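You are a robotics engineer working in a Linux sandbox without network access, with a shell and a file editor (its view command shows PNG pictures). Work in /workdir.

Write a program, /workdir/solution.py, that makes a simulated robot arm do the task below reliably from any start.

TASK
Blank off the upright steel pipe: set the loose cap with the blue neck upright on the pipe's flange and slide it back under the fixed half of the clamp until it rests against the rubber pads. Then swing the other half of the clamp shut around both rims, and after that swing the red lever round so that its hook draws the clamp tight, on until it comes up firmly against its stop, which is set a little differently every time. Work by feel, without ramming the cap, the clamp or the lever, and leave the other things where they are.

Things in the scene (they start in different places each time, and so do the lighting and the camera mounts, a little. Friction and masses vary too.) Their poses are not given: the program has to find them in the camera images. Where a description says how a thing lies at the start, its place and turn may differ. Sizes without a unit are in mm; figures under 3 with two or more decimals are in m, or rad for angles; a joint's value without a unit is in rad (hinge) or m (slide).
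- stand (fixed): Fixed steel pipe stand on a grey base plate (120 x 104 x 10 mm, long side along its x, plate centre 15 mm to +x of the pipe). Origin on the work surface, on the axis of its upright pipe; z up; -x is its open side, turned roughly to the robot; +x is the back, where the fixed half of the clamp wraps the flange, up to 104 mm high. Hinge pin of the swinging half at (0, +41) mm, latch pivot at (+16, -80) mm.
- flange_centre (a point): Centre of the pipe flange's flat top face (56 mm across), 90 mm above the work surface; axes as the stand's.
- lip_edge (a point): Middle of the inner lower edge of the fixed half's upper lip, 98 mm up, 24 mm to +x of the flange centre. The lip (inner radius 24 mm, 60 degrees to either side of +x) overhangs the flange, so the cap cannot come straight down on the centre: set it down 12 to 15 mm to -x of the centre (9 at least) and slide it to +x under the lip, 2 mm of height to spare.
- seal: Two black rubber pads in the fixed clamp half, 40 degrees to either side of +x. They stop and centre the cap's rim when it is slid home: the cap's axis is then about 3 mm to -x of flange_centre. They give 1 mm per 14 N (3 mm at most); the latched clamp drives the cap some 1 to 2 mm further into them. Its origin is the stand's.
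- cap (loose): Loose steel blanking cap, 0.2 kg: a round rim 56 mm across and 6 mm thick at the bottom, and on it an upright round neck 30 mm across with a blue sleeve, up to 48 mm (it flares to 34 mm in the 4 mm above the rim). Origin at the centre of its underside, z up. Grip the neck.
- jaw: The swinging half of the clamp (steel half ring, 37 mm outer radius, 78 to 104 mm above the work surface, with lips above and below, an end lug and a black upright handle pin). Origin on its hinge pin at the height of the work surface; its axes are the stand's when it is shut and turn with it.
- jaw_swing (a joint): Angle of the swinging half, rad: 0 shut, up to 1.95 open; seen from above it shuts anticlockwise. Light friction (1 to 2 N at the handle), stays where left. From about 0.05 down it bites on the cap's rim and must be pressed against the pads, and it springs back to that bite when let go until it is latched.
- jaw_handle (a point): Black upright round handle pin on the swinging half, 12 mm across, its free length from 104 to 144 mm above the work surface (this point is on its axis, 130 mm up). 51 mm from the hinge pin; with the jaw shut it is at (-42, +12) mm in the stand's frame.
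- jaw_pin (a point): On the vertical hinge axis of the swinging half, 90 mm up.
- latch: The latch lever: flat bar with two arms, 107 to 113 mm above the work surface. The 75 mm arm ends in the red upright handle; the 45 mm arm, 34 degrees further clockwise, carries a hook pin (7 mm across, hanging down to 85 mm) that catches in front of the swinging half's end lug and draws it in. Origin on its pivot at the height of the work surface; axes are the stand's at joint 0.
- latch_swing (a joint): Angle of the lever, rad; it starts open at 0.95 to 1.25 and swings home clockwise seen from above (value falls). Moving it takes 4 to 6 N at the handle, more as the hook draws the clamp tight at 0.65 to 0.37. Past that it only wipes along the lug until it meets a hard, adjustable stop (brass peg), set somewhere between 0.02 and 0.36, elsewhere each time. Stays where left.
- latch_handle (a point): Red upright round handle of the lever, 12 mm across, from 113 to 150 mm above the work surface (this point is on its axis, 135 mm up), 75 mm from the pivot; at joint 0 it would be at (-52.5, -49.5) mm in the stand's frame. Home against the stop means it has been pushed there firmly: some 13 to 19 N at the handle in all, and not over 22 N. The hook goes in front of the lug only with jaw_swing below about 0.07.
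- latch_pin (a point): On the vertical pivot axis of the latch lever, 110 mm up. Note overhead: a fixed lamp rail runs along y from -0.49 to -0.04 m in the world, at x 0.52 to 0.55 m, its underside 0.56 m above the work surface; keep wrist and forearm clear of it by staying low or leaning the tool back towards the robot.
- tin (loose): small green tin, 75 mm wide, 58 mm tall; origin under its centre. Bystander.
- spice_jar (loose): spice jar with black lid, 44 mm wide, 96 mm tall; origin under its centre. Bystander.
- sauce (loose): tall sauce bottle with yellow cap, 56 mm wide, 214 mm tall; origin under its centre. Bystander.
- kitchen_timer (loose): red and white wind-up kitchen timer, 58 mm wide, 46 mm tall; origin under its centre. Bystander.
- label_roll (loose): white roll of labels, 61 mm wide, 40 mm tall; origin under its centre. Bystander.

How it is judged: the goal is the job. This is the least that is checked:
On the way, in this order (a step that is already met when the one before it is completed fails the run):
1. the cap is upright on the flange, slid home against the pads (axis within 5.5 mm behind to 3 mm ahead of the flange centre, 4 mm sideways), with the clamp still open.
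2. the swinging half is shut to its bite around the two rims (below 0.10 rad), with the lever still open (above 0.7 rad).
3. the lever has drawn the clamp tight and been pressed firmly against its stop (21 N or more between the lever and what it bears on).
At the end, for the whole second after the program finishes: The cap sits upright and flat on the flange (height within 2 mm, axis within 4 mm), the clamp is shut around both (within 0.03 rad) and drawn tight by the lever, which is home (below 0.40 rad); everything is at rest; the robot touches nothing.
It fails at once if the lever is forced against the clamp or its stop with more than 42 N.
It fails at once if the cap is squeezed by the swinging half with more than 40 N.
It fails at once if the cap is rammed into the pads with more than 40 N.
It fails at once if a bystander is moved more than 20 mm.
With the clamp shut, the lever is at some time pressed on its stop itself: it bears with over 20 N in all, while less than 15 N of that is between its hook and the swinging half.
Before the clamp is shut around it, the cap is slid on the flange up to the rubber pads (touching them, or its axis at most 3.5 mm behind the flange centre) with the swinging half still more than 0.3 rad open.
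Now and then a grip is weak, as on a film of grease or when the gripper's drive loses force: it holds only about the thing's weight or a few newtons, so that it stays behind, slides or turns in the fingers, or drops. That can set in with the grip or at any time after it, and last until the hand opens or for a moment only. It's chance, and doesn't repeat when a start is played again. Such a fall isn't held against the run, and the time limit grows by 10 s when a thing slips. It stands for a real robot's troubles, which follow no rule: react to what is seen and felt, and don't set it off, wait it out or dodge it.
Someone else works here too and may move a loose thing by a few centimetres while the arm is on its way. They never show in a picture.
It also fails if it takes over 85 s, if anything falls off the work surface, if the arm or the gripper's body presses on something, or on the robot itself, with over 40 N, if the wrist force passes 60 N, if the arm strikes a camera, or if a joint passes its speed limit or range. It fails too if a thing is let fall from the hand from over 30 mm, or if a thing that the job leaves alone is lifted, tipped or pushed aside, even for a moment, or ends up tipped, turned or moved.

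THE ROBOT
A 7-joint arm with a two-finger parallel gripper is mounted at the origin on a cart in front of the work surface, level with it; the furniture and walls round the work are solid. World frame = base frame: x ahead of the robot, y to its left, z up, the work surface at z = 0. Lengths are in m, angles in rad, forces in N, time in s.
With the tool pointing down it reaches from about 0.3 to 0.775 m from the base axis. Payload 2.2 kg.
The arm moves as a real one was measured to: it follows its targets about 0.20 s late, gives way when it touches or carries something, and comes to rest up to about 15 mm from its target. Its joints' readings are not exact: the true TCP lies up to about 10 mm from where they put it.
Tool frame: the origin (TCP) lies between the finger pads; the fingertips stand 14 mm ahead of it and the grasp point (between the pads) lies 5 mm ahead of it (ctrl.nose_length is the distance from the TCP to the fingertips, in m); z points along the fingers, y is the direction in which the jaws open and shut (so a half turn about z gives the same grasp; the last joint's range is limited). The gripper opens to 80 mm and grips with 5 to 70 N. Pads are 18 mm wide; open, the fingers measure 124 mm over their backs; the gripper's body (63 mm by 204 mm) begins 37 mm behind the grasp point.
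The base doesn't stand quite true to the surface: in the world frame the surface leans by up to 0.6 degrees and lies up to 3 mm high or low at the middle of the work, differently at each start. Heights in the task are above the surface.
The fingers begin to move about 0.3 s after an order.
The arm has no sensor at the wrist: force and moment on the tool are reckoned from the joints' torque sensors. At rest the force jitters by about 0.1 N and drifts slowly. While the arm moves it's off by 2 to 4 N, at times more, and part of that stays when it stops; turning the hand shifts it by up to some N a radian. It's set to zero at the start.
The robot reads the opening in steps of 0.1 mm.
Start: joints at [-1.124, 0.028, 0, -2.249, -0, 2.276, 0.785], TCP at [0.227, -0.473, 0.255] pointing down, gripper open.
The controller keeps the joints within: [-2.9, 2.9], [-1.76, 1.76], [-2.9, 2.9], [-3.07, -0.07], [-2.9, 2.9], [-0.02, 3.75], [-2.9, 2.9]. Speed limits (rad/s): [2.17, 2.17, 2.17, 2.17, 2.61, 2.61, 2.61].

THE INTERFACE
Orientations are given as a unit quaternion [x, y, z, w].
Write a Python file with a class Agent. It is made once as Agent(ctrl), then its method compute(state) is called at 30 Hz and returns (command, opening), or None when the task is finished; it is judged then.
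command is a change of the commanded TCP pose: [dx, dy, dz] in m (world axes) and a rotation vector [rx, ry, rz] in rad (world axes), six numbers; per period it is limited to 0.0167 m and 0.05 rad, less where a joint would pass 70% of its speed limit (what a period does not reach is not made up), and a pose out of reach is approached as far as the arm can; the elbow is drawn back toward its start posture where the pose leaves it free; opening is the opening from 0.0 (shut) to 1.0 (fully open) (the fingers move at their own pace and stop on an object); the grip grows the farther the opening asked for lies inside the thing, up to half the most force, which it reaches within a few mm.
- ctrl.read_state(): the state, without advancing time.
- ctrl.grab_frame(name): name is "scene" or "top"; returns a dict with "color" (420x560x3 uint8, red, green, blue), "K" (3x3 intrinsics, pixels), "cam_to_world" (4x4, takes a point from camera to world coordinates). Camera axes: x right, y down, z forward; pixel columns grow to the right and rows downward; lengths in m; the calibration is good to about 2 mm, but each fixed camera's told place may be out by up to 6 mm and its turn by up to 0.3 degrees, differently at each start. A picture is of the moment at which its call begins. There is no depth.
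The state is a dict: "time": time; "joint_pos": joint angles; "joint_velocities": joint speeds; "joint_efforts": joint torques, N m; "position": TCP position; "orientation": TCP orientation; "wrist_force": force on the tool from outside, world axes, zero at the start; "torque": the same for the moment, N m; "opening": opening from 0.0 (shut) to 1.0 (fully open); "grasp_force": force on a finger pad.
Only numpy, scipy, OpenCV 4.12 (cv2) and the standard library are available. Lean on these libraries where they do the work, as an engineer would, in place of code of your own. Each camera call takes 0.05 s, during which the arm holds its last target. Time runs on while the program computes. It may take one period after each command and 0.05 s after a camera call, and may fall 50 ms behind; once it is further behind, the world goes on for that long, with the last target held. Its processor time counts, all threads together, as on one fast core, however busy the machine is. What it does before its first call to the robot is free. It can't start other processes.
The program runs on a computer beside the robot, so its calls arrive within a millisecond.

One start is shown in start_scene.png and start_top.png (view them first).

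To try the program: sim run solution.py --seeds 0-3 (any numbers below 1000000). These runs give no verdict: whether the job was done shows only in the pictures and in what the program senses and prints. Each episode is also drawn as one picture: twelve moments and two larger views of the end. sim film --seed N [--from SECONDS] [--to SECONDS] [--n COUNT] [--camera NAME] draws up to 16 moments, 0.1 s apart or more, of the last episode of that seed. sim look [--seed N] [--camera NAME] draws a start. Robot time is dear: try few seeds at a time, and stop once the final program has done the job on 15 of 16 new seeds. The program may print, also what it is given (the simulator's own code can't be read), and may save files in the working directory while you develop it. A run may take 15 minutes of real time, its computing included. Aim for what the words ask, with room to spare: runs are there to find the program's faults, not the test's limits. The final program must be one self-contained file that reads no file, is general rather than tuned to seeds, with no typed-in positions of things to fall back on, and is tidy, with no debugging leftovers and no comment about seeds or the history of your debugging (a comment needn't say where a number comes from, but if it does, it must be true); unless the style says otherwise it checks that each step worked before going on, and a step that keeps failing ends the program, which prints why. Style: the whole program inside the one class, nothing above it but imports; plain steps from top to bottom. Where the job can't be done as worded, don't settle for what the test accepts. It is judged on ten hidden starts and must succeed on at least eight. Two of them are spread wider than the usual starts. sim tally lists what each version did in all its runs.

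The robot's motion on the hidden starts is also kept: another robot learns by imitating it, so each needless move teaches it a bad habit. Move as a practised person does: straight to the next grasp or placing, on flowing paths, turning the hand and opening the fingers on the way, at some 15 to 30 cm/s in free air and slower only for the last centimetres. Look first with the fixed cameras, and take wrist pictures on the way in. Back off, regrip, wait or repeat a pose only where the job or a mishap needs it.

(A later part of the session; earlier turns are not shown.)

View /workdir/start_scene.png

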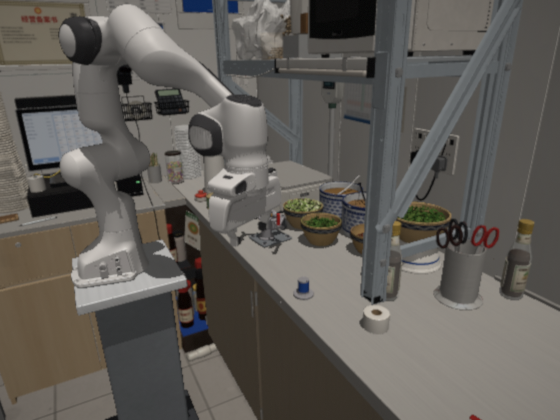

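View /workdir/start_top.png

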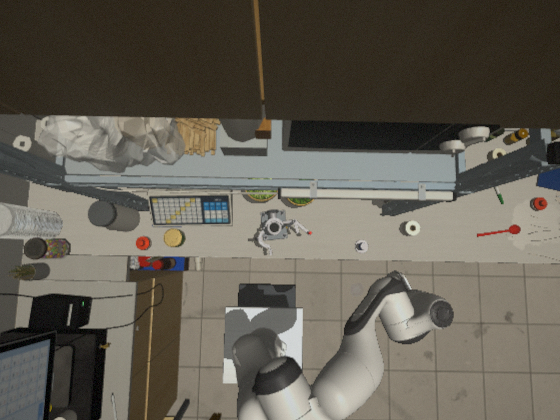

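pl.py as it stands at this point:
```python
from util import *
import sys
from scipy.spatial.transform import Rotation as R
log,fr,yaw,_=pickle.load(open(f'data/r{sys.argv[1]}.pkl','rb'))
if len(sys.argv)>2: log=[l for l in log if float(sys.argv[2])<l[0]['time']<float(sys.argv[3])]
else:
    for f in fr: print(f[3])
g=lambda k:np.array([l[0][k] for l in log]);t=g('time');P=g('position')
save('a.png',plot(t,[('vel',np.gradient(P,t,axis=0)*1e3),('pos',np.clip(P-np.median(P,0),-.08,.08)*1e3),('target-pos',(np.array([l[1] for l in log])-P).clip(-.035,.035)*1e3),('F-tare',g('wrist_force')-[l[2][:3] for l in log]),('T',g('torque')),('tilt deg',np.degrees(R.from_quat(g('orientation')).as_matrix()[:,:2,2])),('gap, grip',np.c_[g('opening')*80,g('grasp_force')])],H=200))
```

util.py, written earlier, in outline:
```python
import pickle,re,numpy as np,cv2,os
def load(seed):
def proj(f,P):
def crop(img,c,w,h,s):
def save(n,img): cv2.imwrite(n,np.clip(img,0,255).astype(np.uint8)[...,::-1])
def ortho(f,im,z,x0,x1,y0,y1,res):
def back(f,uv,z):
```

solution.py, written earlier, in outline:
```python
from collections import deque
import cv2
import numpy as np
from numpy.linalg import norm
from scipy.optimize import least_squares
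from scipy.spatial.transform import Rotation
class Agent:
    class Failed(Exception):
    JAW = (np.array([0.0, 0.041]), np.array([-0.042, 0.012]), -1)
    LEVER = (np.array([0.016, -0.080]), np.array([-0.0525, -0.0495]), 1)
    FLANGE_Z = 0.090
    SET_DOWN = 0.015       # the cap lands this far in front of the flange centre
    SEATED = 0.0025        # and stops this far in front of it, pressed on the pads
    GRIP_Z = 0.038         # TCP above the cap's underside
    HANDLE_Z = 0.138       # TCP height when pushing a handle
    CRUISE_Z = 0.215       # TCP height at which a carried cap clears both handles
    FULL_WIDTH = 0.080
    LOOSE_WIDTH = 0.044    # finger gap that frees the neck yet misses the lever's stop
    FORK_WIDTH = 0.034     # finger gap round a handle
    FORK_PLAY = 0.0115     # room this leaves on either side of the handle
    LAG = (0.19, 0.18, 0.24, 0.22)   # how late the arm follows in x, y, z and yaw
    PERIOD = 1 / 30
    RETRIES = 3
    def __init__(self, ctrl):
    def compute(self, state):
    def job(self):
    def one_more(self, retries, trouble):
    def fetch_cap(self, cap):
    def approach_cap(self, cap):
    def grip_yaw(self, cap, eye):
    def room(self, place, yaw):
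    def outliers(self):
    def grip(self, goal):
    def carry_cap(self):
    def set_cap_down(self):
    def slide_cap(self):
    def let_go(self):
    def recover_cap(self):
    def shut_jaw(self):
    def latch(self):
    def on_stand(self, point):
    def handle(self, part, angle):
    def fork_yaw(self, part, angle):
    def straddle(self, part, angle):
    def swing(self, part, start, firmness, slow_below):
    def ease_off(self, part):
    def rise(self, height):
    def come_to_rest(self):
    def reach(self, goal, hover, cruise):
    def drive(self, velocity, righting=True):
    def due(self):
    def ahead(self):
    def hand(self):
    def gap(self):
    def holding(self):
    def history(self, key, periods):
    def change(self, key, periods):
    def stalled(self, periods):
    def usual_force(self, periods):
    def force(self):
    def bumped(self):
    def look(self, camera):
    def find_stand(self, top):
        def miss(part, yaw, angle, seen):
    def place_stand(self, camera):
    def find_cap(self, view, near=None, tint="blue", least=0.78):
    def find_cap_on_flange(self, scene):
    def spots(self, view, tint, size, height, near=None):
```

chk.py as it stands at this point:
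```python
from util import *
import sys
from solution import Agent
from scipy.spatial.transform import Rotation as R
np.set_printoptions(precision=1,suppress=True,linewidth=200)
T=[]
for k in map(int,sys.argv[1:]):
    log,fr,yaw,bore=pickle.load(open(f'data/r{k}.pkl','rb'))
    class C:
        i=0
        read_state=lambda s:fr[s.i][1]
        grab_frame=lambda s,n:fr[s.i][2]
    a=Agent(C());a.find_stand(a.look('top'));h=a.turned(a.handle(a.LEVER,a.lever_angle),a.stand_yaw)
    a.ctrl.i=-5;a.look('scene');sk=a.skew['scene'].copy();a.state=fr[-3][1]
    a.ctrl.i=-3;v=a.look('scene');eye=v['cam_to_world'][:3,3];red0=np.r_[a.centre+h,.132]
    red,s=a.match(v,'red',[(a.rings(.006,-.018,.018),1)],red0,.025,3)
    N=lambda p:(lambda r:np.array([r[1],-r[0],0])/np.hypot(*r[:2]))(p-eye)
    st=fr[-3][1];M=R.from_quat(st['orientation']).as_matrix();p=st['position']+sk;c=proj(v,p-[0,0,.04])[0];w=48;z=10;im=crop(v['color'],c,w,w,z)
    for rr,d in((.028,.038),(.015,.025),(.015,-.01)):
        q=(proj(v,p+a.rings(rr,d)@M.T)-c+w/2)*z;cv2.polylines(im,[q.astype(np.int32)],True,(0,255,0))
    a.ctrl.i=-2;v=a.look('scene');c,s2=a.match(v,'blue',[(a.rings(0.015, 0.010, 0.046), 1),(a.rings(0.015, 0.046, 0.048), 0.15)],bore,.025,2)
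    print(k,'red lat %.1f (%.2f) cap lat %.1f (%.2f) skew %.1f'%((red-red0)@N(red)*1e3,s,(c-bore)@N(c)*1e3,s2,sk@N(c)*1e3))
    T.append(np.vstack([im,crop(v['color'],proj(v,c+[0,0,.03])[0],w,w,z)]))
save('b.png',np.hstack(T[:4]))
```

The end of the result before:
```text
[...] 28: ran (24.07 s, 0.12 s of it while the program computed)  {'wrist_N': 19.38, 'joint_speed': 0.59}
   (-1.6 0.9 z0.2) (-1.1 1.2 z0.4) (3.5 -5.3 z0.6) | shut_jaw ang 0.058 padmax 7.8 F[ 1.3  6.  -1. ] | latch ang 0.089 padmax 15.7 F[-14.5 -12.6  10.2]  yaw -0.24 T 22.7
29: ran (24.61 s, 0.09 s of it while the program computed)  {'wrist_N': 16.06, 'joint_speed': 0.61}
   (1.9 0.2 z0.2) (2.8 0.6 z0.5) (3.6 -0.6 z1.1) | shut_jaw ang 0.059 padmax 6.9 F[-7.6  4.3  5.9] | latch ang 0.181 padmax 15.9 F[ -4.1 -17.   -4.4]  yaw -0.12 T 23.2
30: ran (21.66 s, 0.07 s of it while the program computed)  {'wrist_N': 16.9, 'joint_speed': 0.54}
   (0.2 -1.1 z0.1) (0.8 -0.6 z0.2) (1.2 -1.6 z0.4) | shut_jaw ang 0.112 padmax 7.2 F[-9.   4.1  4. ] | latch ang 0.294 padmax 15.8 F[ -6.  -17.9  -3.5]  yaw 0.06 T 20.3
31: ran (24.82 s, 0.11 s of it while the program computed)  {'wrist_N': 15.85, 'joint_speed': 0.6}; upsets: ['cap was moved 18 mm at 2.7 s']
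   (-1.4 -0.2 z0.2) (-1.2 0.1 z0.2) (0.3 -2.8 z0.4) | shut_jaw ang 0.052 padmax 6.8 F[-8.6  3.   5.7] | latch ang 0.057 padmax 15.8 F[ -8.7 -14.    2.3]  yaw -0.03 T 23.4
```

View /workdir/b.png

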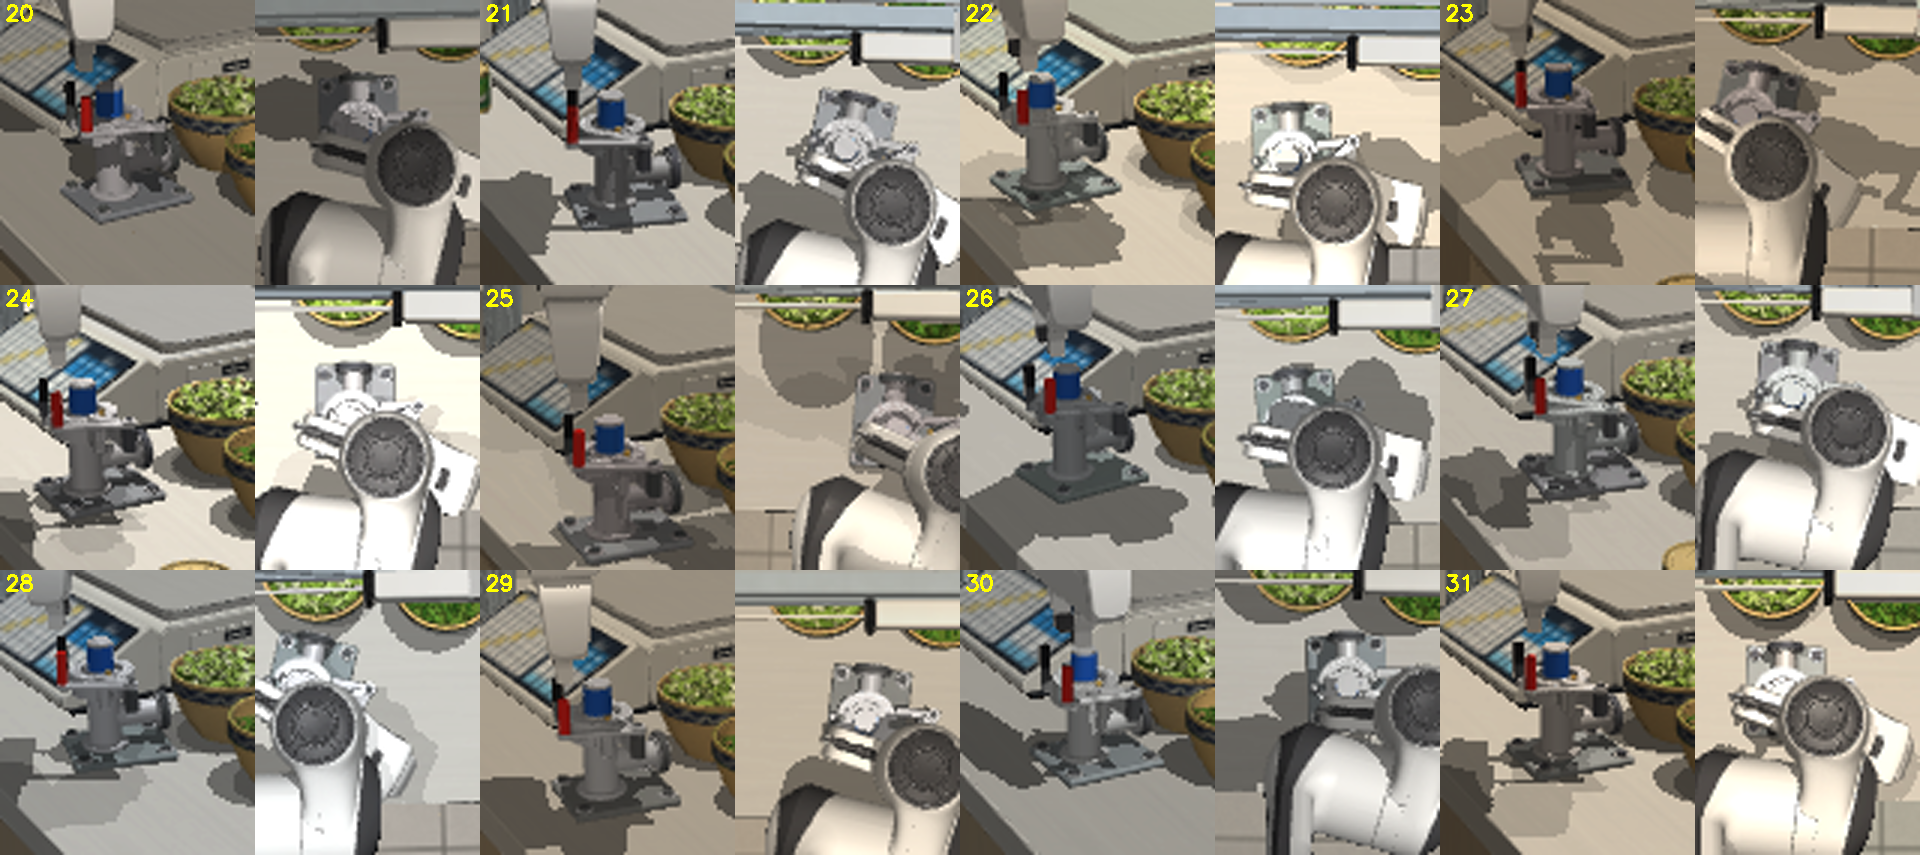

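```bash
cd /workdir; for s in 26 21 20; do awk "/^seed $s:/,/KEY/" run.log | cut -c1-150 | head -22; python3 pl.py $s; done; python3 pl.py 20 7 21; cp a.png b.png; python3 pl.py 23 8 23
```

View /workdir/b.png

View /workdir/a.png

```text
seed 26: ran (28.01 s, 0.11 s of it while the program computed)
  peaks (forces smoothed over 0.04 s; joint_speed as a share of its limit): {'wrist_N': 16.32, 'joint_speed': 0.55}
  printed:
    0.0 fetch_cap/approach_cap [ 226.9 -473.6  255. ] gap 80.0 g 0 F [0. 0. 0.] trim [0. 0. 0.] ctr [467.7  18.6] 
    3.0 fetch_cap/grip [ 535.6 -310.2   51.7] gap 80.0 g 0 F [ 0.2  1.2 -0.6] trim [ 0.9 -0.1  0.7] ctr [467.7  18.6] 
    4.0 fetch_cap/carry_cap/rise [ 536.6 -312.7   40.3] gap 28.4 g 35 F [-1.6  4.   2.3] trim [ 0.9 -0.1  0.7] ctr [478.3  14. ] 
    4.3 fetch_cap/carry_cap [ 539.2 -313.5   46.1] gap 28.8 g 10 F [-0.7  3.6 -3.6] trim [ 0.9 -0.1  0.7] ctr [478.3  14. ] 
    Trying again: the cap does not get home against the pads
    4.5 recover_cap/come_to_rest [ 543.3 -315.8   70.1] gap 23.9 g 0 F [ 0.4  2.6 -3.9] trim [ 0.9 -0.1  0.7] ctr [478.3  14. ] 
    5.0 recover_cap/let_go [ 542.8 -288.5  147.8] gap 0.4 g 0 F [ 0.9  0.6 -1.7] trim [ 0.9 -0.1  0.7] ctr [478.3  14. ] 
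    5.7 recover_cap/rise [ 538.3 -288.   146.3] gap 36.0 g 0 F [ 1.3  3.1 -0.9] trim [ 0.9 -0.1  0.7] ctr [478.3  14. ] 
    5.9 recover_cap/come_to_rest [ 538.  -288.4  146.2] gap 43.9 g 0 F [ 1.3  2.9 -0.5] trim [ 0.9 -0.1  0.7] ctr [478.3  14. ] 
    6.2 recover_cap/fetch_cap/approach_cap [ 540.4 -290.5  174.3] gap 47.3 g 0 F [ 0.6  2.5 -0.8] trim [ 0.9 -0.1  0.7] ctr [478.3  14. ] 
    7.5 recover_cap/fetch_cap/grip [ 541.8 -308.6   55.7] gap 80.0 g 0 F [0.  1.1 1.8] trim [ 4.  -0.9  2.9] ctr [478.3  14. ] 
    8.5 recover_cap/fetch_cap/carry_cap/rise [ 544.5 -311.2   42.7] gap 28.5 g 35 F [-0.9  2.9  2.5] trim [ 4.  -0.9  2.9] ctr [481.5  13.2] 
    8.8 recover_cap/fetch_cap/carry_cap [ 546.4 -312.3   47.5] gap 28.5 g 33 F [-0.7  1.6 -5.6] trim [ 4.  -0.9  2.9] ctr [481.5  13.2] 
    11.5 set_cap_down [464.9  14.3 153.5] gap 28.5 g 33 F [ 0.1 -1.5 -0.7] trim [ 4.  -0.9  2.9] ctr [480.9  15.2] 
    12.5 slide_cap [467.6  13.8 130.2] gap 28.5 g 33 F [-0.6  0.6  3.5] trim [ 4.  -0.9  2.9] ctr [480.9  15.2] 
    14.6 let_go [486.7  12.9 130.5] gap 28.3 g 35 F [-10.1   5.8   5.3] trim [ 4.  -0.9  2.9] ctr [481.9  12.4] 
    15.0 shut_jaw/straddle/rise [486.5  12.5 130.2] gap 34.4 g 0 F [-0.9  0.2 -0.5] trim [ 4.  -0.9  2.9] ctr [481.9  12.4] 
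    15.2 shut_jaw/straddle/reach [487.   11.1 131.5] gap 44.0 g 0 F [-0.2  0.  -1.3] trim [ 4.  -0.9  2.9] ctr [481.9  12.4] 
    17.0 shut_jaw/swing [431.2  80.6 148.1] gap 34.0 g 0 F [-2.1 -0.8  3.4] trim [ 4.  -0.9  2.9] ctr [481.9  12.4] 
0.00 top tcp [ 226.9 -473.6  255. ] sc 0.81 skew [-6.2  2.9  0. ] cap [ 524.7 -305.7    0. ] 0.93
0.16 scene tcp [ 226.9 -473.6  255. ] sc 0.89 skew [-7.8  1.6 -4.4] cap [ 523.5 -309.3    0. ] 0.90
0.41 top tcp [ 229.9 -471.6  253.6] sc 0.80 skew [-7.5  1.7  0. ] cap [ 524.7 -305.7    0. ] 0.94
0.66 scene tcp [ 268.  -449.7  235.6] sc 0.82 skew [-10.2   2.9  -4.6] cap [ 523.5 -309.3    0. ] 0.90
0.91 top tcp [ 323.6 -415.7  219.6] sc 0.78 skew [-7.9  1.   0. ] cap [ 524.7 -305.7    0. ] 0.94
1.16 scene tcp [ 373.8 -384.1  218.4] sc 0.31 skew [-10.2   2.9  -4.6] cap [ 523.5 -309.3    0. ] 0.90
1.41 top tcp [ 427.1 -358.2  220.2] sc 0.84 skew [-7.4  2.3  0. ]
1.66 scene tcp [ 479.6 -333.1  217.8] sc 0.87 skew [-11.    4.5  -5.4] cap [ 523.5 -309.3    0. ] 0.92
1.91 top tcp [ 519.9 -315.9  212.4] sc 0.71 skew [-9.7  4.5  0. ]
2.16 scene tcp [ 534.1 -309.6  178.5] sc 0.81 skew [-10.4   5.2  -3.7] cap [ 523.5 -309.3    0. ] 0.92
2.41 scene tcp [ 536.4 -313.1  138.1] sc 0.81 skew [-10.4   5.4  -3.1] cap [ 523.5 -309.3    0. ] 0.92
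2.66 scene tcp [ 537.3 -312.8  101.1] sc 0.76 skew [-9.4  4.6 -3.1] cap [ 523.5 -309.3    0. ] 0.92
6.24 scene tcp [ 540.4 -290.5  174.3] sc 0.00 skew [-9.4  4.6 -3.1] cap [ 527.2 -307.8   -0. ] 0.91
6.29 scene tcp [ 540.4 -290.4  176.7] sc 0.00 skew [-9.4  4.6 -3.1] cap [ 527.2 -307.8   -0. ] 0.92
6.54 top tcp [ 538.9 -291.7  176.6] sc 0.51 skew [-9.7  4.5  0. ]
6.79 scene tcp [ 531.  -303.4  149.4] sc 0.89 skew [-10.9   4.6  -5.1] cap [ 527.2 -307.8   -0. ] 0.91
7.04 scene tcp [ 532.7 -306.3  109.4] sc 0.73 skew [-10.9   4.6  -5.1] cap [ 527.2 -307.8   -0. ] 0.91
7.29 scene tcp [ 540.2 -306.7   82.6] sc 0.87 skew [-12.5   5.4  -5.2] cap [ 527.2 -307.8   -0. ] 0.91
10.07 top tcp [495.  -92.3 211.7] sc 0.80 skew [-2.8 -0.7  0. ]
10.36 scene tcp [473.2 -28.8 216.9] sc 0.00 skew [-12.5   5.4  -5.2]
end
end
seed 21: ran (22.22 s, 0.1 s of it while the program computed)
  peaks (forces smoothed over 0.04 s; joint_speed as a share of its limit): {'wrist_N': 15.83, 'joint_speed': 0.57}
  printed:
    0.0 fetch_cap/approach_cap [ 226.9 -473.6  255. ] gap 80.0 g 0 F [0. 0. 0.] trim [0. 0. 0.] ctr [481.7 -26.7] 
    2.6 fetch_cap/grip [ 450.2 -357.5   56.2] gap 80.0 g 0 F [0.5 1.2 1.7] trim [ 6.  -0.4  4.5] ctr [481.7 -26.7] 
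    3.5 fetch_cap/carry_cap/rise [ 453.2 -361.3   43.9] gap 28.4 g 35 F [-0.9  2.2  4.3] trim [ 6.  -0.4  4.5] ctr [484. -30.] 
    3.9 fetch_cap/carry_cap [ 455.  -362.7   48.8] gap 28.4 g 35 F [-0.2  1.2 -4.1] trim [ 6.  -0.4  4.5] ctr [484. -30.] 
    6.5 set_cap_down [465.6 -26.8 152.9] gap 28.4 g 35 F [-0.5 -0.4 -0.5] trim [ 6.  -0.4  4.5] ctr [483.5 -30.3] 
    7.5 slide_cap [470.1 -27.  131.4] gap 28.4 g 35 F [ 2.8 -0.4  4. ] trim [ 6.  -0.4  4.5] ctr [483.5 -30.3] 
    9.7 let_go [491.3 -37.6 131.2] gap 27.4 g 34 F [-7.9  7.7  8.2] trim [ 6.  -0.4  4.5] ctr [483.6 -35.9] 
    10.1 shut_jaw/straddle/rise [490.9 -37.9 130.9] gap 33.4 g 0 F [0.8 3.3 2.2] trim [ 6.  -0.4  4.5] ctr [483.6 -35.9] 
    10.3 shut_jaw/straddle/reach [491.3 -39.3 132.1] gap 43.9 g 0 F [1.3 3.  0.4] trim [ 6.  -0.4  4.5] ctr [483.6 -35.9] 
    12.1 shut_jaw/swing [463.4  48.2 147. ] gap 34.0 g 0 F [ 2.  -0.5  3.6] trim [ 6.  -0.4  4.5] ctr [483.6 -35.9] 
    14.3 shut_jaw/ease_off [437.  -25.3 144. ] gap 34.1 g 3 F [-3.   6.7  2.1] trim [ 6.  -0.4  4.5] ctr [483.6 -35.9] {'angle': 0.078, 'push': 5.737}
    14.6 latch/straddle/rise [437.  -24.6 143.9] gap 34.0 g 0 F [-0.1  2.6  1.8] trim [ 6.  -0.4  4.5] ctr [483.6 -35.9] 
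    14.8 latch/straddle/reach [437.2 -22.5 144. ] gap 34.0 g 0 F [1.3 0.1 1.5] trim [ 6.  -0.4  4.5] ctr [483.6 -35.9] 
    16.5 latch/swing [ 417.3 -157.9  153.4] gap 34.0 g 0 F [0.  1.4 2.8] trim [ 6.  -0.4  4.5] ctr [483.6 -35.9] 
    19.6 latch/ease_off [414.  -73.4 143. ] gap 34.2 g 8 F [ -5.1 -14.1   2.4] trim [ 6.  -0.4  4.5] ctr [483.6 -35.9] {'angle': 0.202, 'push': 15.233
    20.1 rise [413.4 -75.5 142.9] gap 34.0 g 0 F [ 0.9 -0.7  2.9] trim [ 6.  -0.4  4.5] ctr [483.6 -35.9] 
    20.4 come_to_rest [413.5 -80.2 147.9] gap 34.0 g 0 F [ 1.2  0.4 -0.5] trim [ 6.  -0.4  4.5] ctr [483.6 -35.9] 
    20.8  [415.3 -81.1 195.4] gap 34.0 g 0 F [1.6 0.4 0.7] trim [ 6.  -0.4  4.5] ctr [483.6 -35.9] 
    KEY 4211626
0.00 top tcp [ 226.9 -473.6  255. ] sc 0.85 skew [1.9 0.6 0. ] cap [ 448.5 -355.4    0. ] 0.96
0.15 scene tcp [ 226.9 -473.6  255. ] sc 0.87 skew [-1.4  2.4  3.6] cap [ 457.5 -336.3    0. ] 0.91
0.40 top tcp [ 229.9 -471.6  253.6] sc 0.83 skew [1.9 0.6 0. ] cap [ 449.6 -355.4    0. ] 0.95
0.65 scene tcp [ 268.1 -449.9  235.6] sc 0.89 skew [-3.5  3.7  4.3] cap [ 457.5 -336.3    0. ] 0.91
0.90 top tcp [ 323.8 -416.1  219.9] sc 0.85 skew [ 2.7  0.6 -0. ]
1.15 scene tcp [ 374.8 -385.8  221.3] sc 0.35 skew [-3.5  3.7  4.3] cap [ 457.5 -336.3    0. ] 0.91
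1.40 top tcp [ 420.9 -365.4  221.8] sc 0.80 skew [2.7 1.4 0. ]
1.65 scene tcp [ 445.4 -355.1  195.8] sc 0.75 skew [-2.7  4.2  5.7] cap [ 457.5 -336.3    0. ] 0.92
1.90 top tcp [ 451.1 -356.4  155. ] sc 0.82 skew [ 3.6  3.  -0. ]
2.15 scene tcp [ 450.9 -358.1  117.3] sc 0.86 skew [-2.8  5.8  7.5] cap [ 456.8 -336.     0. ] 0.92
2.40 scene tcp [ 450.5 -357.3   81.2] sc 0.84 skew [-4.8  6.7  6.8] cap [ 456.7 -336.1    0. ] 0.92
5.15 top tcp [ 466.8 -135.7  213.1] sc 0.79 skew [4.9 2.9 0. ]
5.43 scene tcp [464.7 -69.8 218.1] sc 0.00 skew [-4.8  6.7  6.8]
end
end
seed 20: ran (22.18 s, 0.1 s of it while the program computed)
  peaks (forces smoothed over 0.04 s; joint_speed as a share of its limit): {'wrist_N': 15.84, 'joint_speed': 0.57}; upsets: ['cap was moved 26 mm at 
  printed:
    0.0 fetch_cap/approach_cap [ 226.9 -473.6  255. ] gap 80.0 g 0 F [0. 0. 0.] trim [0. 0. 0.] ctr [476.2 -27.6] 
    2.6 fetch_cap/grip [ 426.4 -334.6   59.4] gap 80.0 g 0 F [-6.4 -2.   0.7] trim [3.5 3.  7.8] ctr [476.2 -27.6] 
    3.5 fetch_cap/carry_cap/rise [ 427.5 -337.1   47.3] gap 28.4 g 35 F [-4.2 -2.2  5.7] trim [3.5 3.  7.8] ctr [479.1 -20.1] 
    4.0 fetch_cap/carry_cap [ 431.9 -341.7   66.5] gap 28.4 g 35 F [-5.  -2.9 -5.5] trim [3.5 3.  7.8] ctr [479.1 -20.1] 
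    6.5 set_cap_down [461.1 -22.1 157.1] gap 28.4 g 35 F [-0.5  0.2  0.1] trim [3.5 3.  7.8] ctr [479.7 -21.8] 
    7.5 slide_cap [466.3 -22.  135.1] gap 28.4 g 35 F [-2.8 -0.2  4.5] trim [3.5 3.  7.8] ctr [479.7 -21.8] 
    9.4 let_go [479.7 -24.  135.5] gap 28.4 g 35 F [-9.3  6.   6.4] trim [3.5 3.  7.8] ctr [480.1 -24. ] 
    9.8 shut_jaw/straddle/rise [479.6 -24.5 135.4] gap 34.6 g 0 F [-0.6  0.5  0.5] trim [3.5 3.  7.8] ctr [480.1 -24. ] 
    10.1 shut_jaw/straddle/reach [480.  -25.8 136.5] gap 44.0 g 0 F [-1.2  0.8  0.3] trim [3.5 3.  7.8] ctr [480.1 -24. ] 
    11.8 shut_jaw/swing [448.5  59.8 149.5] gap 34.0 g 0 F [2.1 3.7 2. ] trim [3.5 3.  7.8] ctr [480.1 -24. ] 
    14.2 shut_jaw/ease_off [430.  -29.  148.3] gap 34.0 g 6 F [-12.9  -5.5   4.1] trim [3.5 3.  7.8] ctr [480.1 -24. ] {'angle': 0.026, 'push': 11.476
    14.4 latch/straddle/rise [429.6 -28.9 148. ] gap 34.0 g 3 F [-8.7 -5.   4.9] trim [3.5 3.  7.8] ctr [480.1 -24. ] 
    14.7 latch/straddle/reach [430.  -25.4 147.7] gap 34.0 g 0 F [-2.2 -3.   0.1] trim [3.5 3.  7.8] ctr [480.1 -24. ] 
    16.2 latch/swing [ 437.5 -151.3  156.6] gap 34.0 g 0 F [ 0.5 -1.7  1.8] trim [3.5 3.  7.8] ctr [480.1 -24. ] 
    19.6 latch/ease_off [425.2 -66.8 146.2] gap 34.2 g 8 F [ -3.1 -12.8   0.1] trim [3.5 3.  7.8] ctr [480.1 -24. ] {'angle': 0.077, 'push': 15.293}
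    20.1 rise [424.9 -68.8 146.2] gap 34.0 g 0 F [-0.7  1.8  1.7] trim [3.5 3.  7.8] ctr [480.1 -24. ] 
    20.4 come_to_rest [424.4 -72.5 150.7] gap 34.0 g 0 F [-0.2  3.5 -0.3] trim [3.5 3.  7.8] ctr [480.1 -24. ] 
    20.8  [427.8 -73.4 198.9] gap 34.0 g 0 F [ 0.4  0.  -1.4] trim [3.5 3.  7.8] ctr [480.1 -24. ] 
    KEY 4072454
0.00 top tcp [ 226.9 -473.6  255. ] sc 0.82 skew [-0.8 -7.9  0. ] cap [ 447.4 -358.1    0. ] 0.95
0.15 scene tcp [ 226.9 -473.6  255. ] sc 0.66 skew [0. 0. 0.] cap [ 455.1 -340.9    0. ] 0.92
0.40 top tcp [ 229.9 -471.5  253.6] sc 0.83 skew [-0.8 -7.3  0. ] cap [ 447.4 -358.1    0. ] 0.94
0.65 scene tcp [ 267.8 -449.3  235.5] sc 0.75 skew [-2.8  0.9 -1. ] cap [ 454.4 -341.9    0. ] 0.92
0.90 top tcp [ 323.3 -415.   220.1] sc 0.84 skew [ 0.5 -7.   0. ]
1.15 scene tcp [ 373.5 -383.3  220.9] sc 0.72 skew [-2.8  0.9 -1. ] cap [ 433.  -326.4    0. ] 0.92
1.40 top tcp [ 418.7 -360.3  221.6] sc 0.81 skew [ 0.6 -4.9  0. ]
1.65 scene tcp [ 437.1 -341.5  198.3] sc 0.74 skew [-2.8  0.9 -1. ] cap [ 433.  -326.4    0. ] 0.92
1.90 top tcp [ 435.3 -341.4  159.8] sc 0.83 skew [ 0.7 -4.5 -0. ]
2.15 scene tcp [ 430.2 -340.3  121.4] sc 0.80 skew [-0.3 -0.5 -1.3] cap [ 433.  -326.4    0. ] 0.92
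2.40 scene tcp [ 429.  -337.    85.2] sc 0.81 skew [-0.9 -0.2 -1.3] cap [ 433.  -326.4    0. ] 0.92
5.18 top tcp [ 456.1 -127.4  216.7] sc 0.83 skew [ 1.3 -3.5  0. ]
5.43 scene tcp [457.2 -69.1 220.6] sc 0.00 skew [-0.9 -0.2 -1.3]
end
end
```

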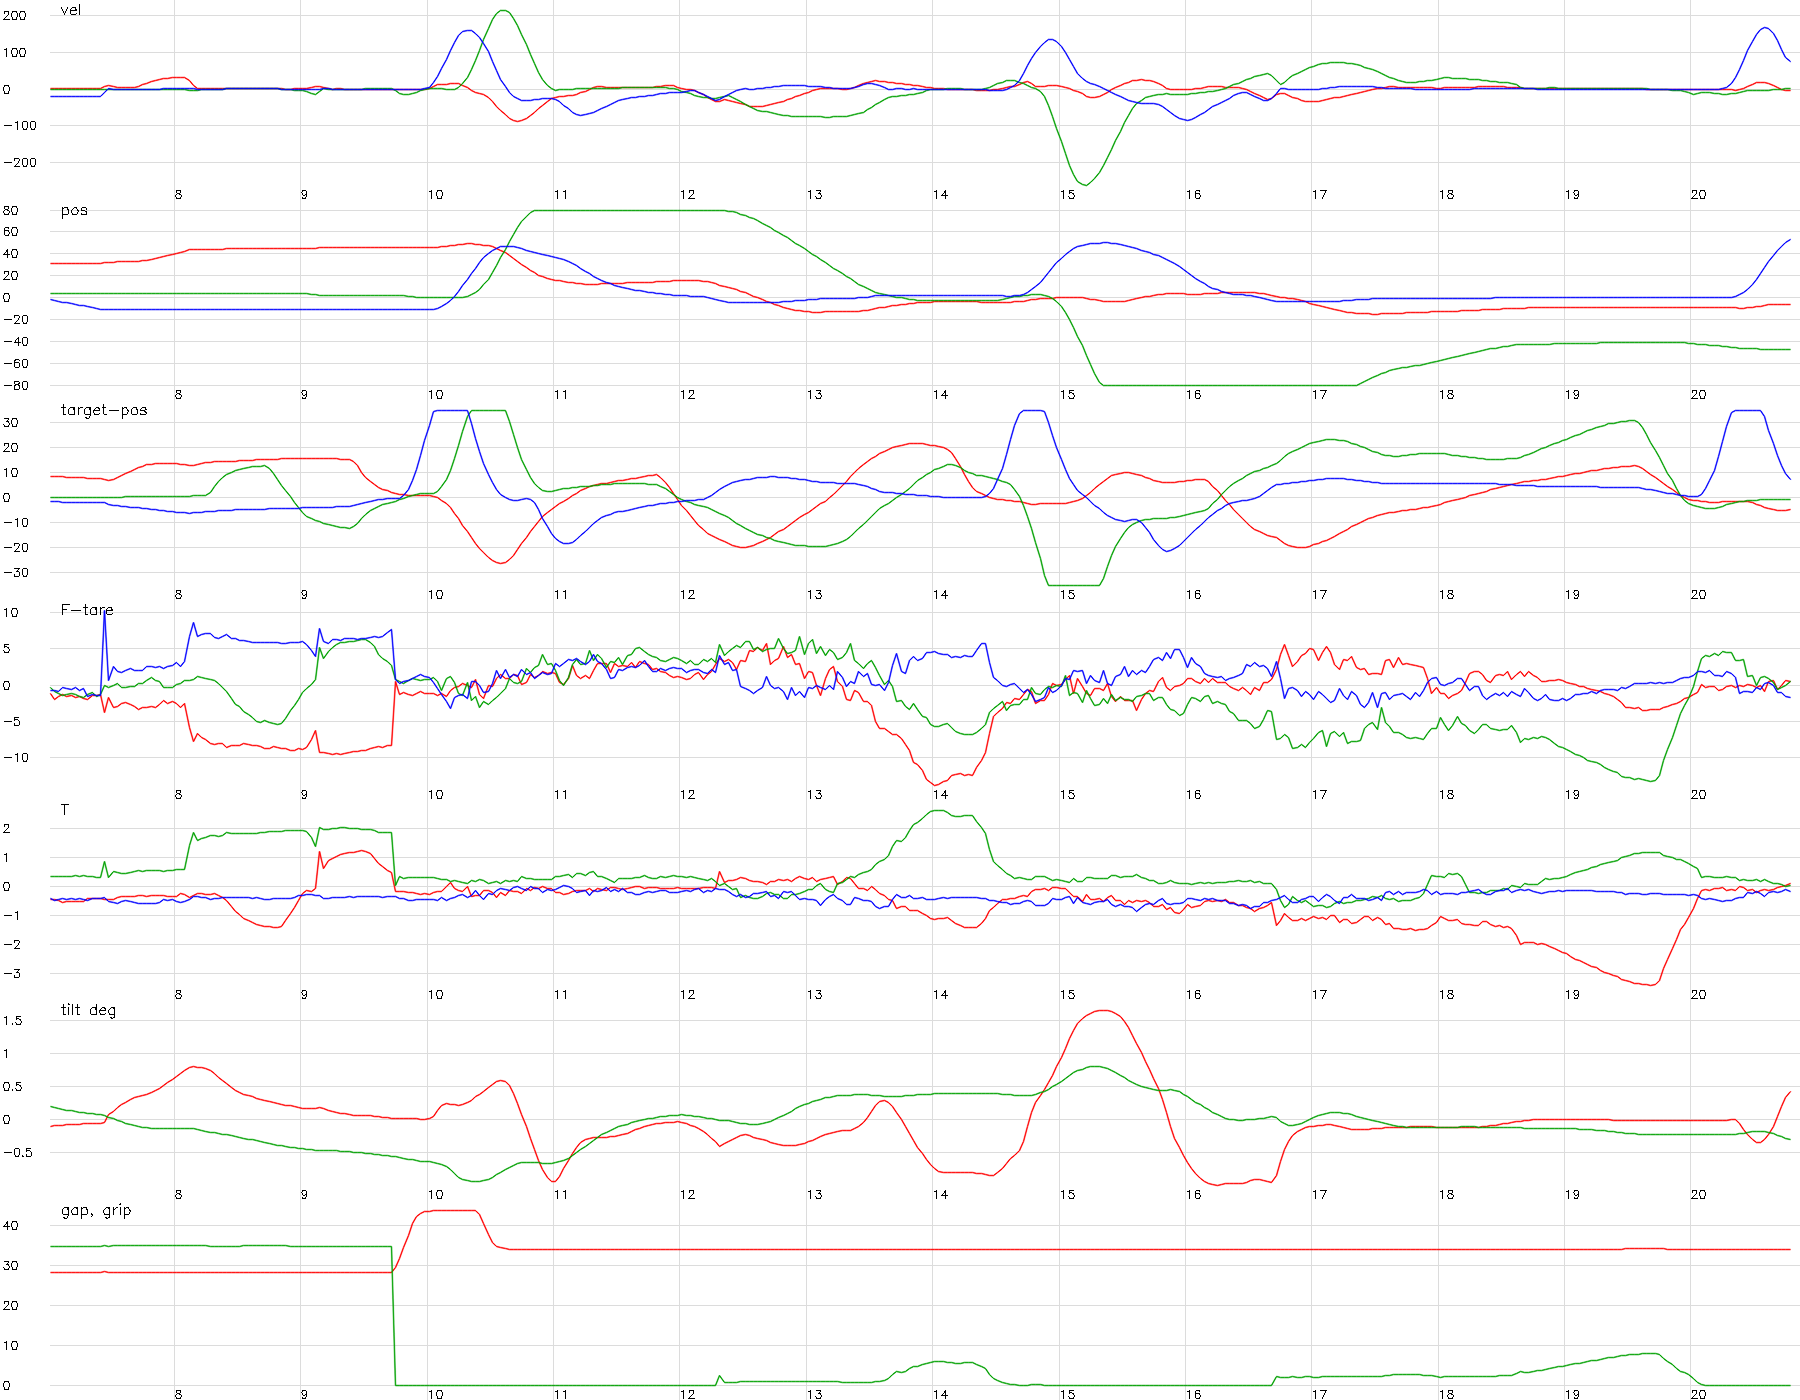

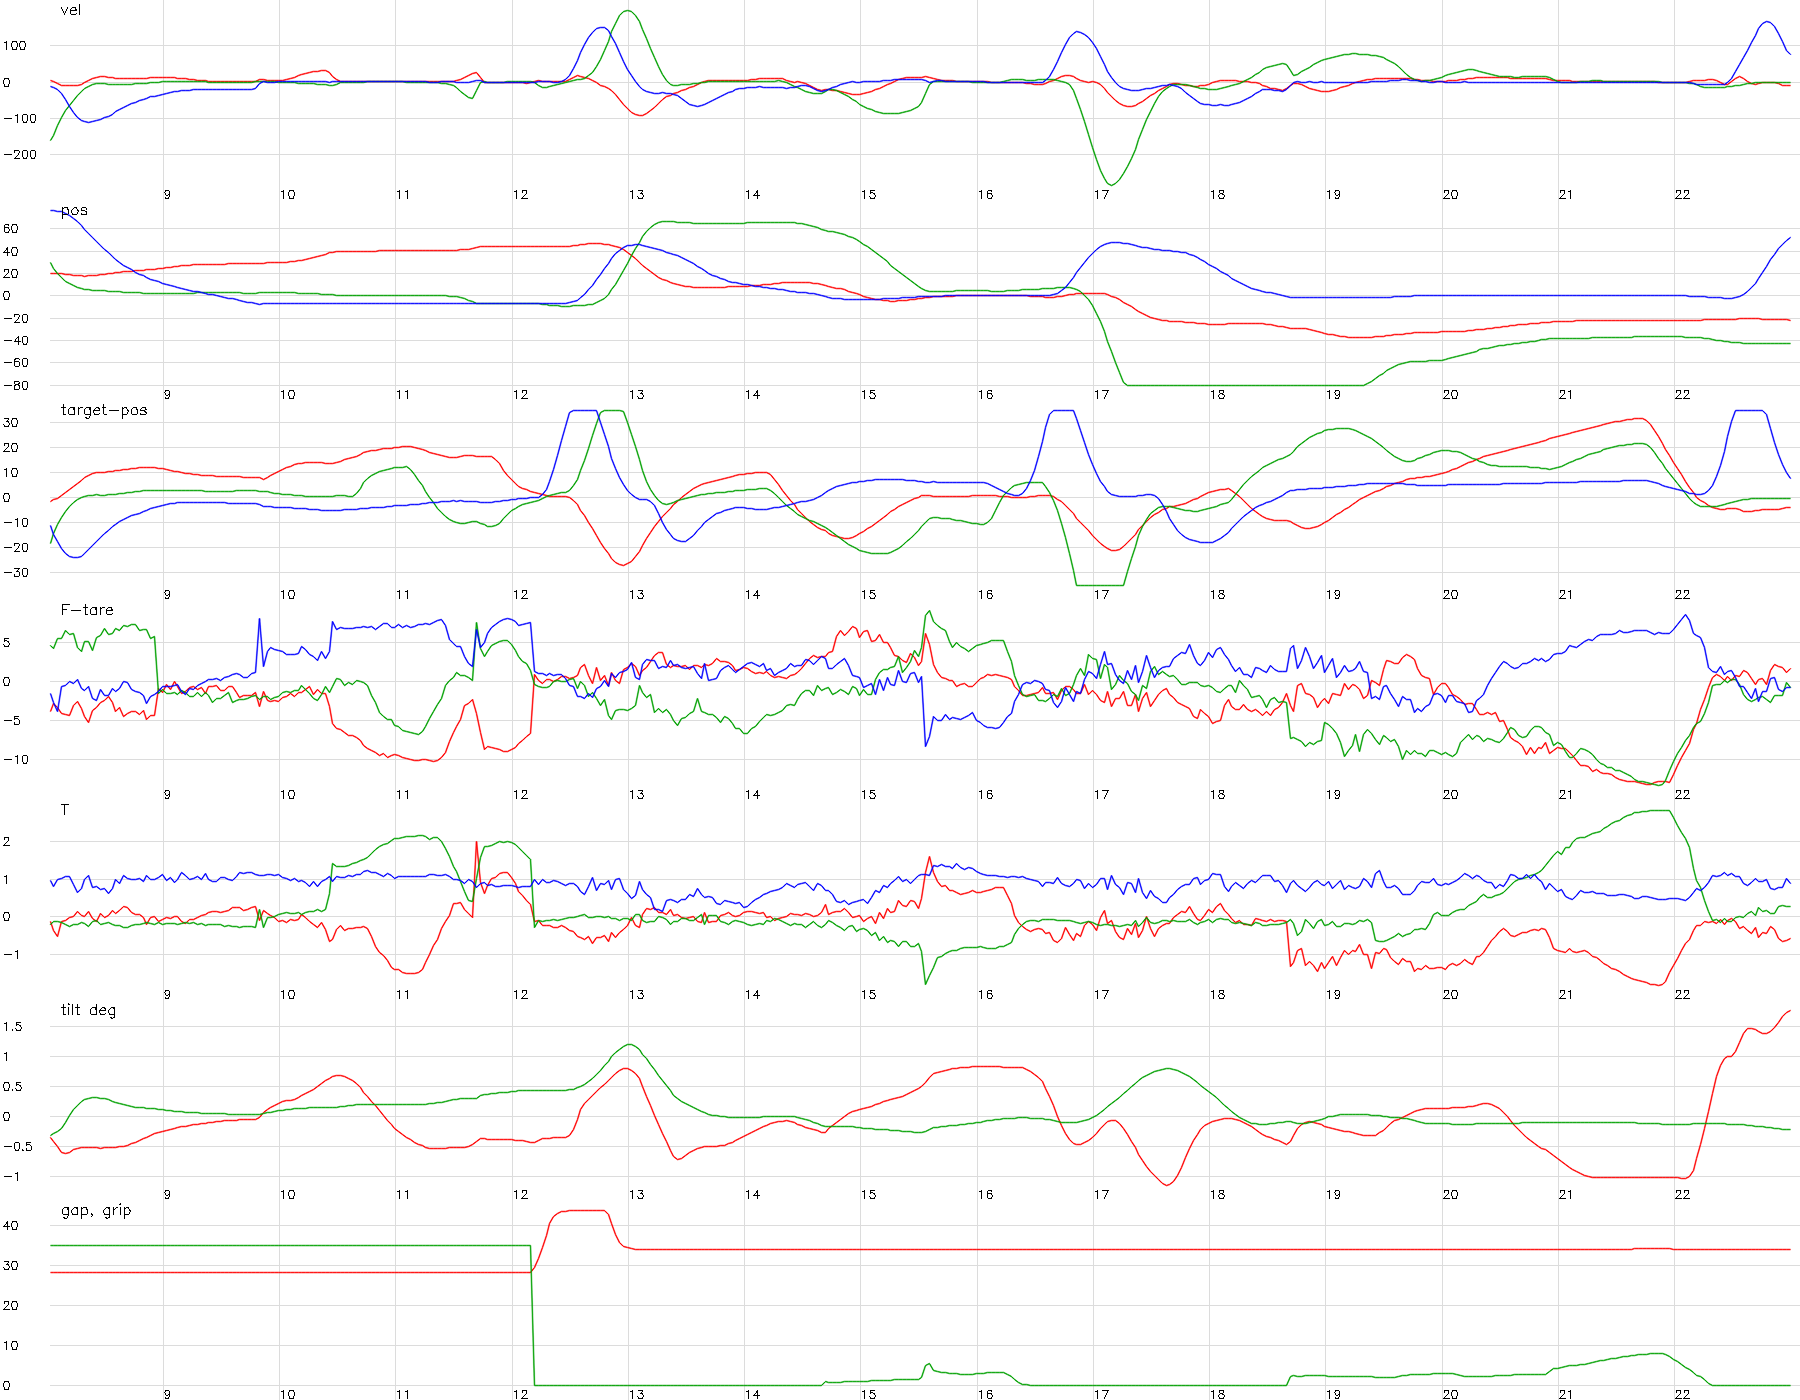

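```bash
cd /workdir; cat > rad.py <<'E'
from util import *
import sys
from solution import Agent as A
from scipy.spatial.transform import Rotation as R
np.set_printoptions(precision=1,suppress=True,linewidth=220)
t=open('run.log').read()
for b in re.split(r'(?m)^seed ',t)[1:]:
    m=re.findall(r'ctr \[\s*(\S+)\s+(\S+?)\s*\]',b)
    if not m: continue
    k=re.match(r'\d+',b)[0];c=np.array(m[-1],float)/1e3;log,fr,yaw,_=pickle.load(open(f'data/r{k}.pkl','rb'));o=k
    for ph,P in(('shut_jaw',A.JAW),('latch',A.LEVER)):
        e=[np.linalg.norm((l[0]['position']+R.from_quat(l[0]['orientation']).apply([0,P[2]*.0115,0]))[:2]-c-A.turned(P[0],yaw))-np.linalg.norm(P[1]-P[0]) for l in log if l[3]==ph+'/swing']
        if e:o+=' | '+' '.join('%3.0f'%(1e3*e[i]) for i in np.linspace(0,len(e)-1,14).astype(int))
    print(o)
E
python3 rad.py; python3 - <<'E'
from util import *
np.set_printoptions(precision=1,suppress=True,linewidth=220)
log=pickle.load(open('data/r21.pkl','rb'))[0]
for l in log[::3]:
    if 7.2<l[0]['time']<9.8:print('%.1f'%l[0]['time'],l[0]['position']*1e3,l[0]['wrist_force']-l[2],'%.1f %.1f'%(l[0]['opening']*80,l[0]['grasp_force']))
E
sed -i 's/T.append(np.vstack(.*/T.append(cv2.resize(im[:330,80:400],None,fx=1,fy=1))/; s/save(.b.png.*/save("b.png",np.vstack([np.hstack(T[i:i+6]) for i in range(0,len(T),6)]))/' chk.py; python3 chk.py 20 21 22 23 24 25 26 27 28 29 30 31
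```

View /workdir/b.png

```text
20 |   4   4   2   0   1   1   3   5   6  11  12  12  12  12 |   4   2  -1  -1  -0   2   3   3   3   4   4   4   5   5
21 |   3   3   1   0   1   2   4   5   5   7   8   8   7   7 |   4   3  -1  -1  -0   1   3   4   5   6   5   5   6   6
22 |   4   3  -0  -0   1   3   6   9   9   8   7   6   5   4 |   4   3   0   0   1   2   3   3   3   4   4   4   4   4
23 |   2   1   0  -2  -2  -1  -0   0   1   3   4   4   4   4 |   6   4   1   2   3   4   5   5   6   5   5   5   5   5
24 |   3   3   1   1   3   4   4   7   8   7   6   4   3   2 |   4   2  -0   0   1   3   3   4   4   4   5   5   5   5
25 |   3   3   1  -1  -1  -0   1   2   4   8  11  11  11  10 |   4   2  -0   0   1   2   2   2   3   3   4   4   4   4
26 |   4   3  -1  -1  -0   2   7  10  10   8   7   6   5   4 |   4   2  -0   0   2   3   3   3   4   4   4   4   4   4
27 |   3   3   0   0   1   3   3   5   8   8   7   6   5   5 |   4   3  -1  -3  -3  -2   0   2   3   3   3   3   3   3
28 |   2   3   4   4   5   6   6   3   2   2   2   2   2   2 |   7   5   1   1   2   3   4   5   5   5   5   5   5   5
29 |   3   3   3   4   4   4   3   5   7   6   5   4   3   2 |   4   3  -1  -1  -0   2   3   4   4   4   5   5   5   5
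30 |   4   3   1  -2  -2  -1   0   3   8  10  10   9   9   8 |   4   3   1   1   1   3   3   4   4   3   3   3   3   3
31 |   3   3   2   3   5   5   4   6   6   6   4   3   2   1 |   4   2  -1  -1   1   3   3   4   4   5   5   5   5   5
7.2 [469.3 -27.1 135.6] [2.5 1.3 1.1] 28.4 35.0
7.3 [469.3 -27.1 133.5] [2.9 0.6 0.4] 28.4 35.0
7.5 [469.5 -27.  131.5] [3.  0.  4.2] 28.4 35.0
7.5 [470.3 -27.  131.4] [ 2.4 -0.7  4.3] 28.4 35.0
7.7 [470.7 -27.1 131.3] [ 1.7 -0.3  4.8] 28.4 35.0
7.8 [471.6 -27.3 131.4] [1.5 0.3 4.6] 28.4 35.0
7.8 [473.6 -27.7 131.4] [1.7 1.8 4.6] 28.4 35.0
8.0 [476.3 -28.3 131.4] [1.  2.  2.3] 28.4 35.0
8.1 [479.4 -28.9 131.3] [-0.4  0.7  2.9] 28.4 35.0
8.2 [482.5 -29.5 131.2] [-1.4  0.7  1.5] 28.4 35.0
8.2 [485.7 -30.1 130.9] [-0.5  2.3  3.1] 27.4 34.5
8.3 [486.8 -30.7 130.9] [-5.2  2.6  6. ] 27.4 34.2
8.4 [487.  -30.7 130.8] [-6.3  2.   6.3] 27.4 34.1
8.6 [487.2 -30.8 130.9] [-7.   2.1  6.8] 27.4 34.0
8.7 [487.5 -30.8 130.9] [-8.  -0.3  6.8] 27.4 34.0
8.8 [487.7 -30.7 131. ] [-9.1 -2.6  6.4] 27.4 33.9
8.8 [487.9 -30.6 131.1] [-9.2 -3.8  6.8] 27.4 33.9
8.9 [488.  -30.6 131.1] [-9.5 -3.6  6.5] 27.4 33.9
9.1 [488.1 -30.6 131.2] [-9.8 -3.   6.3] 27.4 33.9
9.2 [488.2 -30.8 131.2] [-9.  -0.   6.2] 27.4 33.9
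9.2 [488.2 -31.1 131.2] [-7.   3.   5.1] 27.4 34.0
9.3 [488.4 -32.4 131.1] [-4.7  3.6  3.9] 27.4 34.1
9.4 [489.7 -36.1 130.9] [-2.1  2.1  2.9] 27.4 34.3
9.6 [491.3 -37.6 131.2] [-7.9  6.4  8.1] 27.4 33.8
9.7 [491.3 -37.6 131.2] [-7.8  8.1  8.2] 27.4 33.8
9.8 [491.3 -37.7 131.2] [-8.   9.   8.3] 27.4 33.8
20 red lat 0.1 (0.97) cap lat 0.1 (0.75) skew -0.8
21 red lat -3.9 (0.96) cap lat -6.1 (0.80) skew -7.1
22 red lat -3.2 (0.96) cap lat 25.1 (0.67) skew -9.6
23 red lat -3.3 (0.97) cap lat -5.5 (0.59) skew -7.6
24 red lat 1.3 (0.94) cap lat 0.5 (0.66) skew -12.6
25 red lat 3.7 (0.97) cap lat 3.3 (0.89) skew -2.2
26 red lat -0.1 (0.97) cap lat 0.8 (0.64) skew -13.6
27 red lat -4.7 (0.96) cap lat -6.0 (0.80) skew -5.9
28 red lat 0.9 (0.94) cap lat 1.0 (0.58) skew -7.4
29 red lat 8.6 (0.97) cap lat 9.5 (0.85) skew 1.0
30 red lat 6.2 (0.95) cap lat 6.9 (0.83) skew -5.2
31 red lat -9.7 (0.95) cap lat -11.6 (0.67) skew -11.9
```

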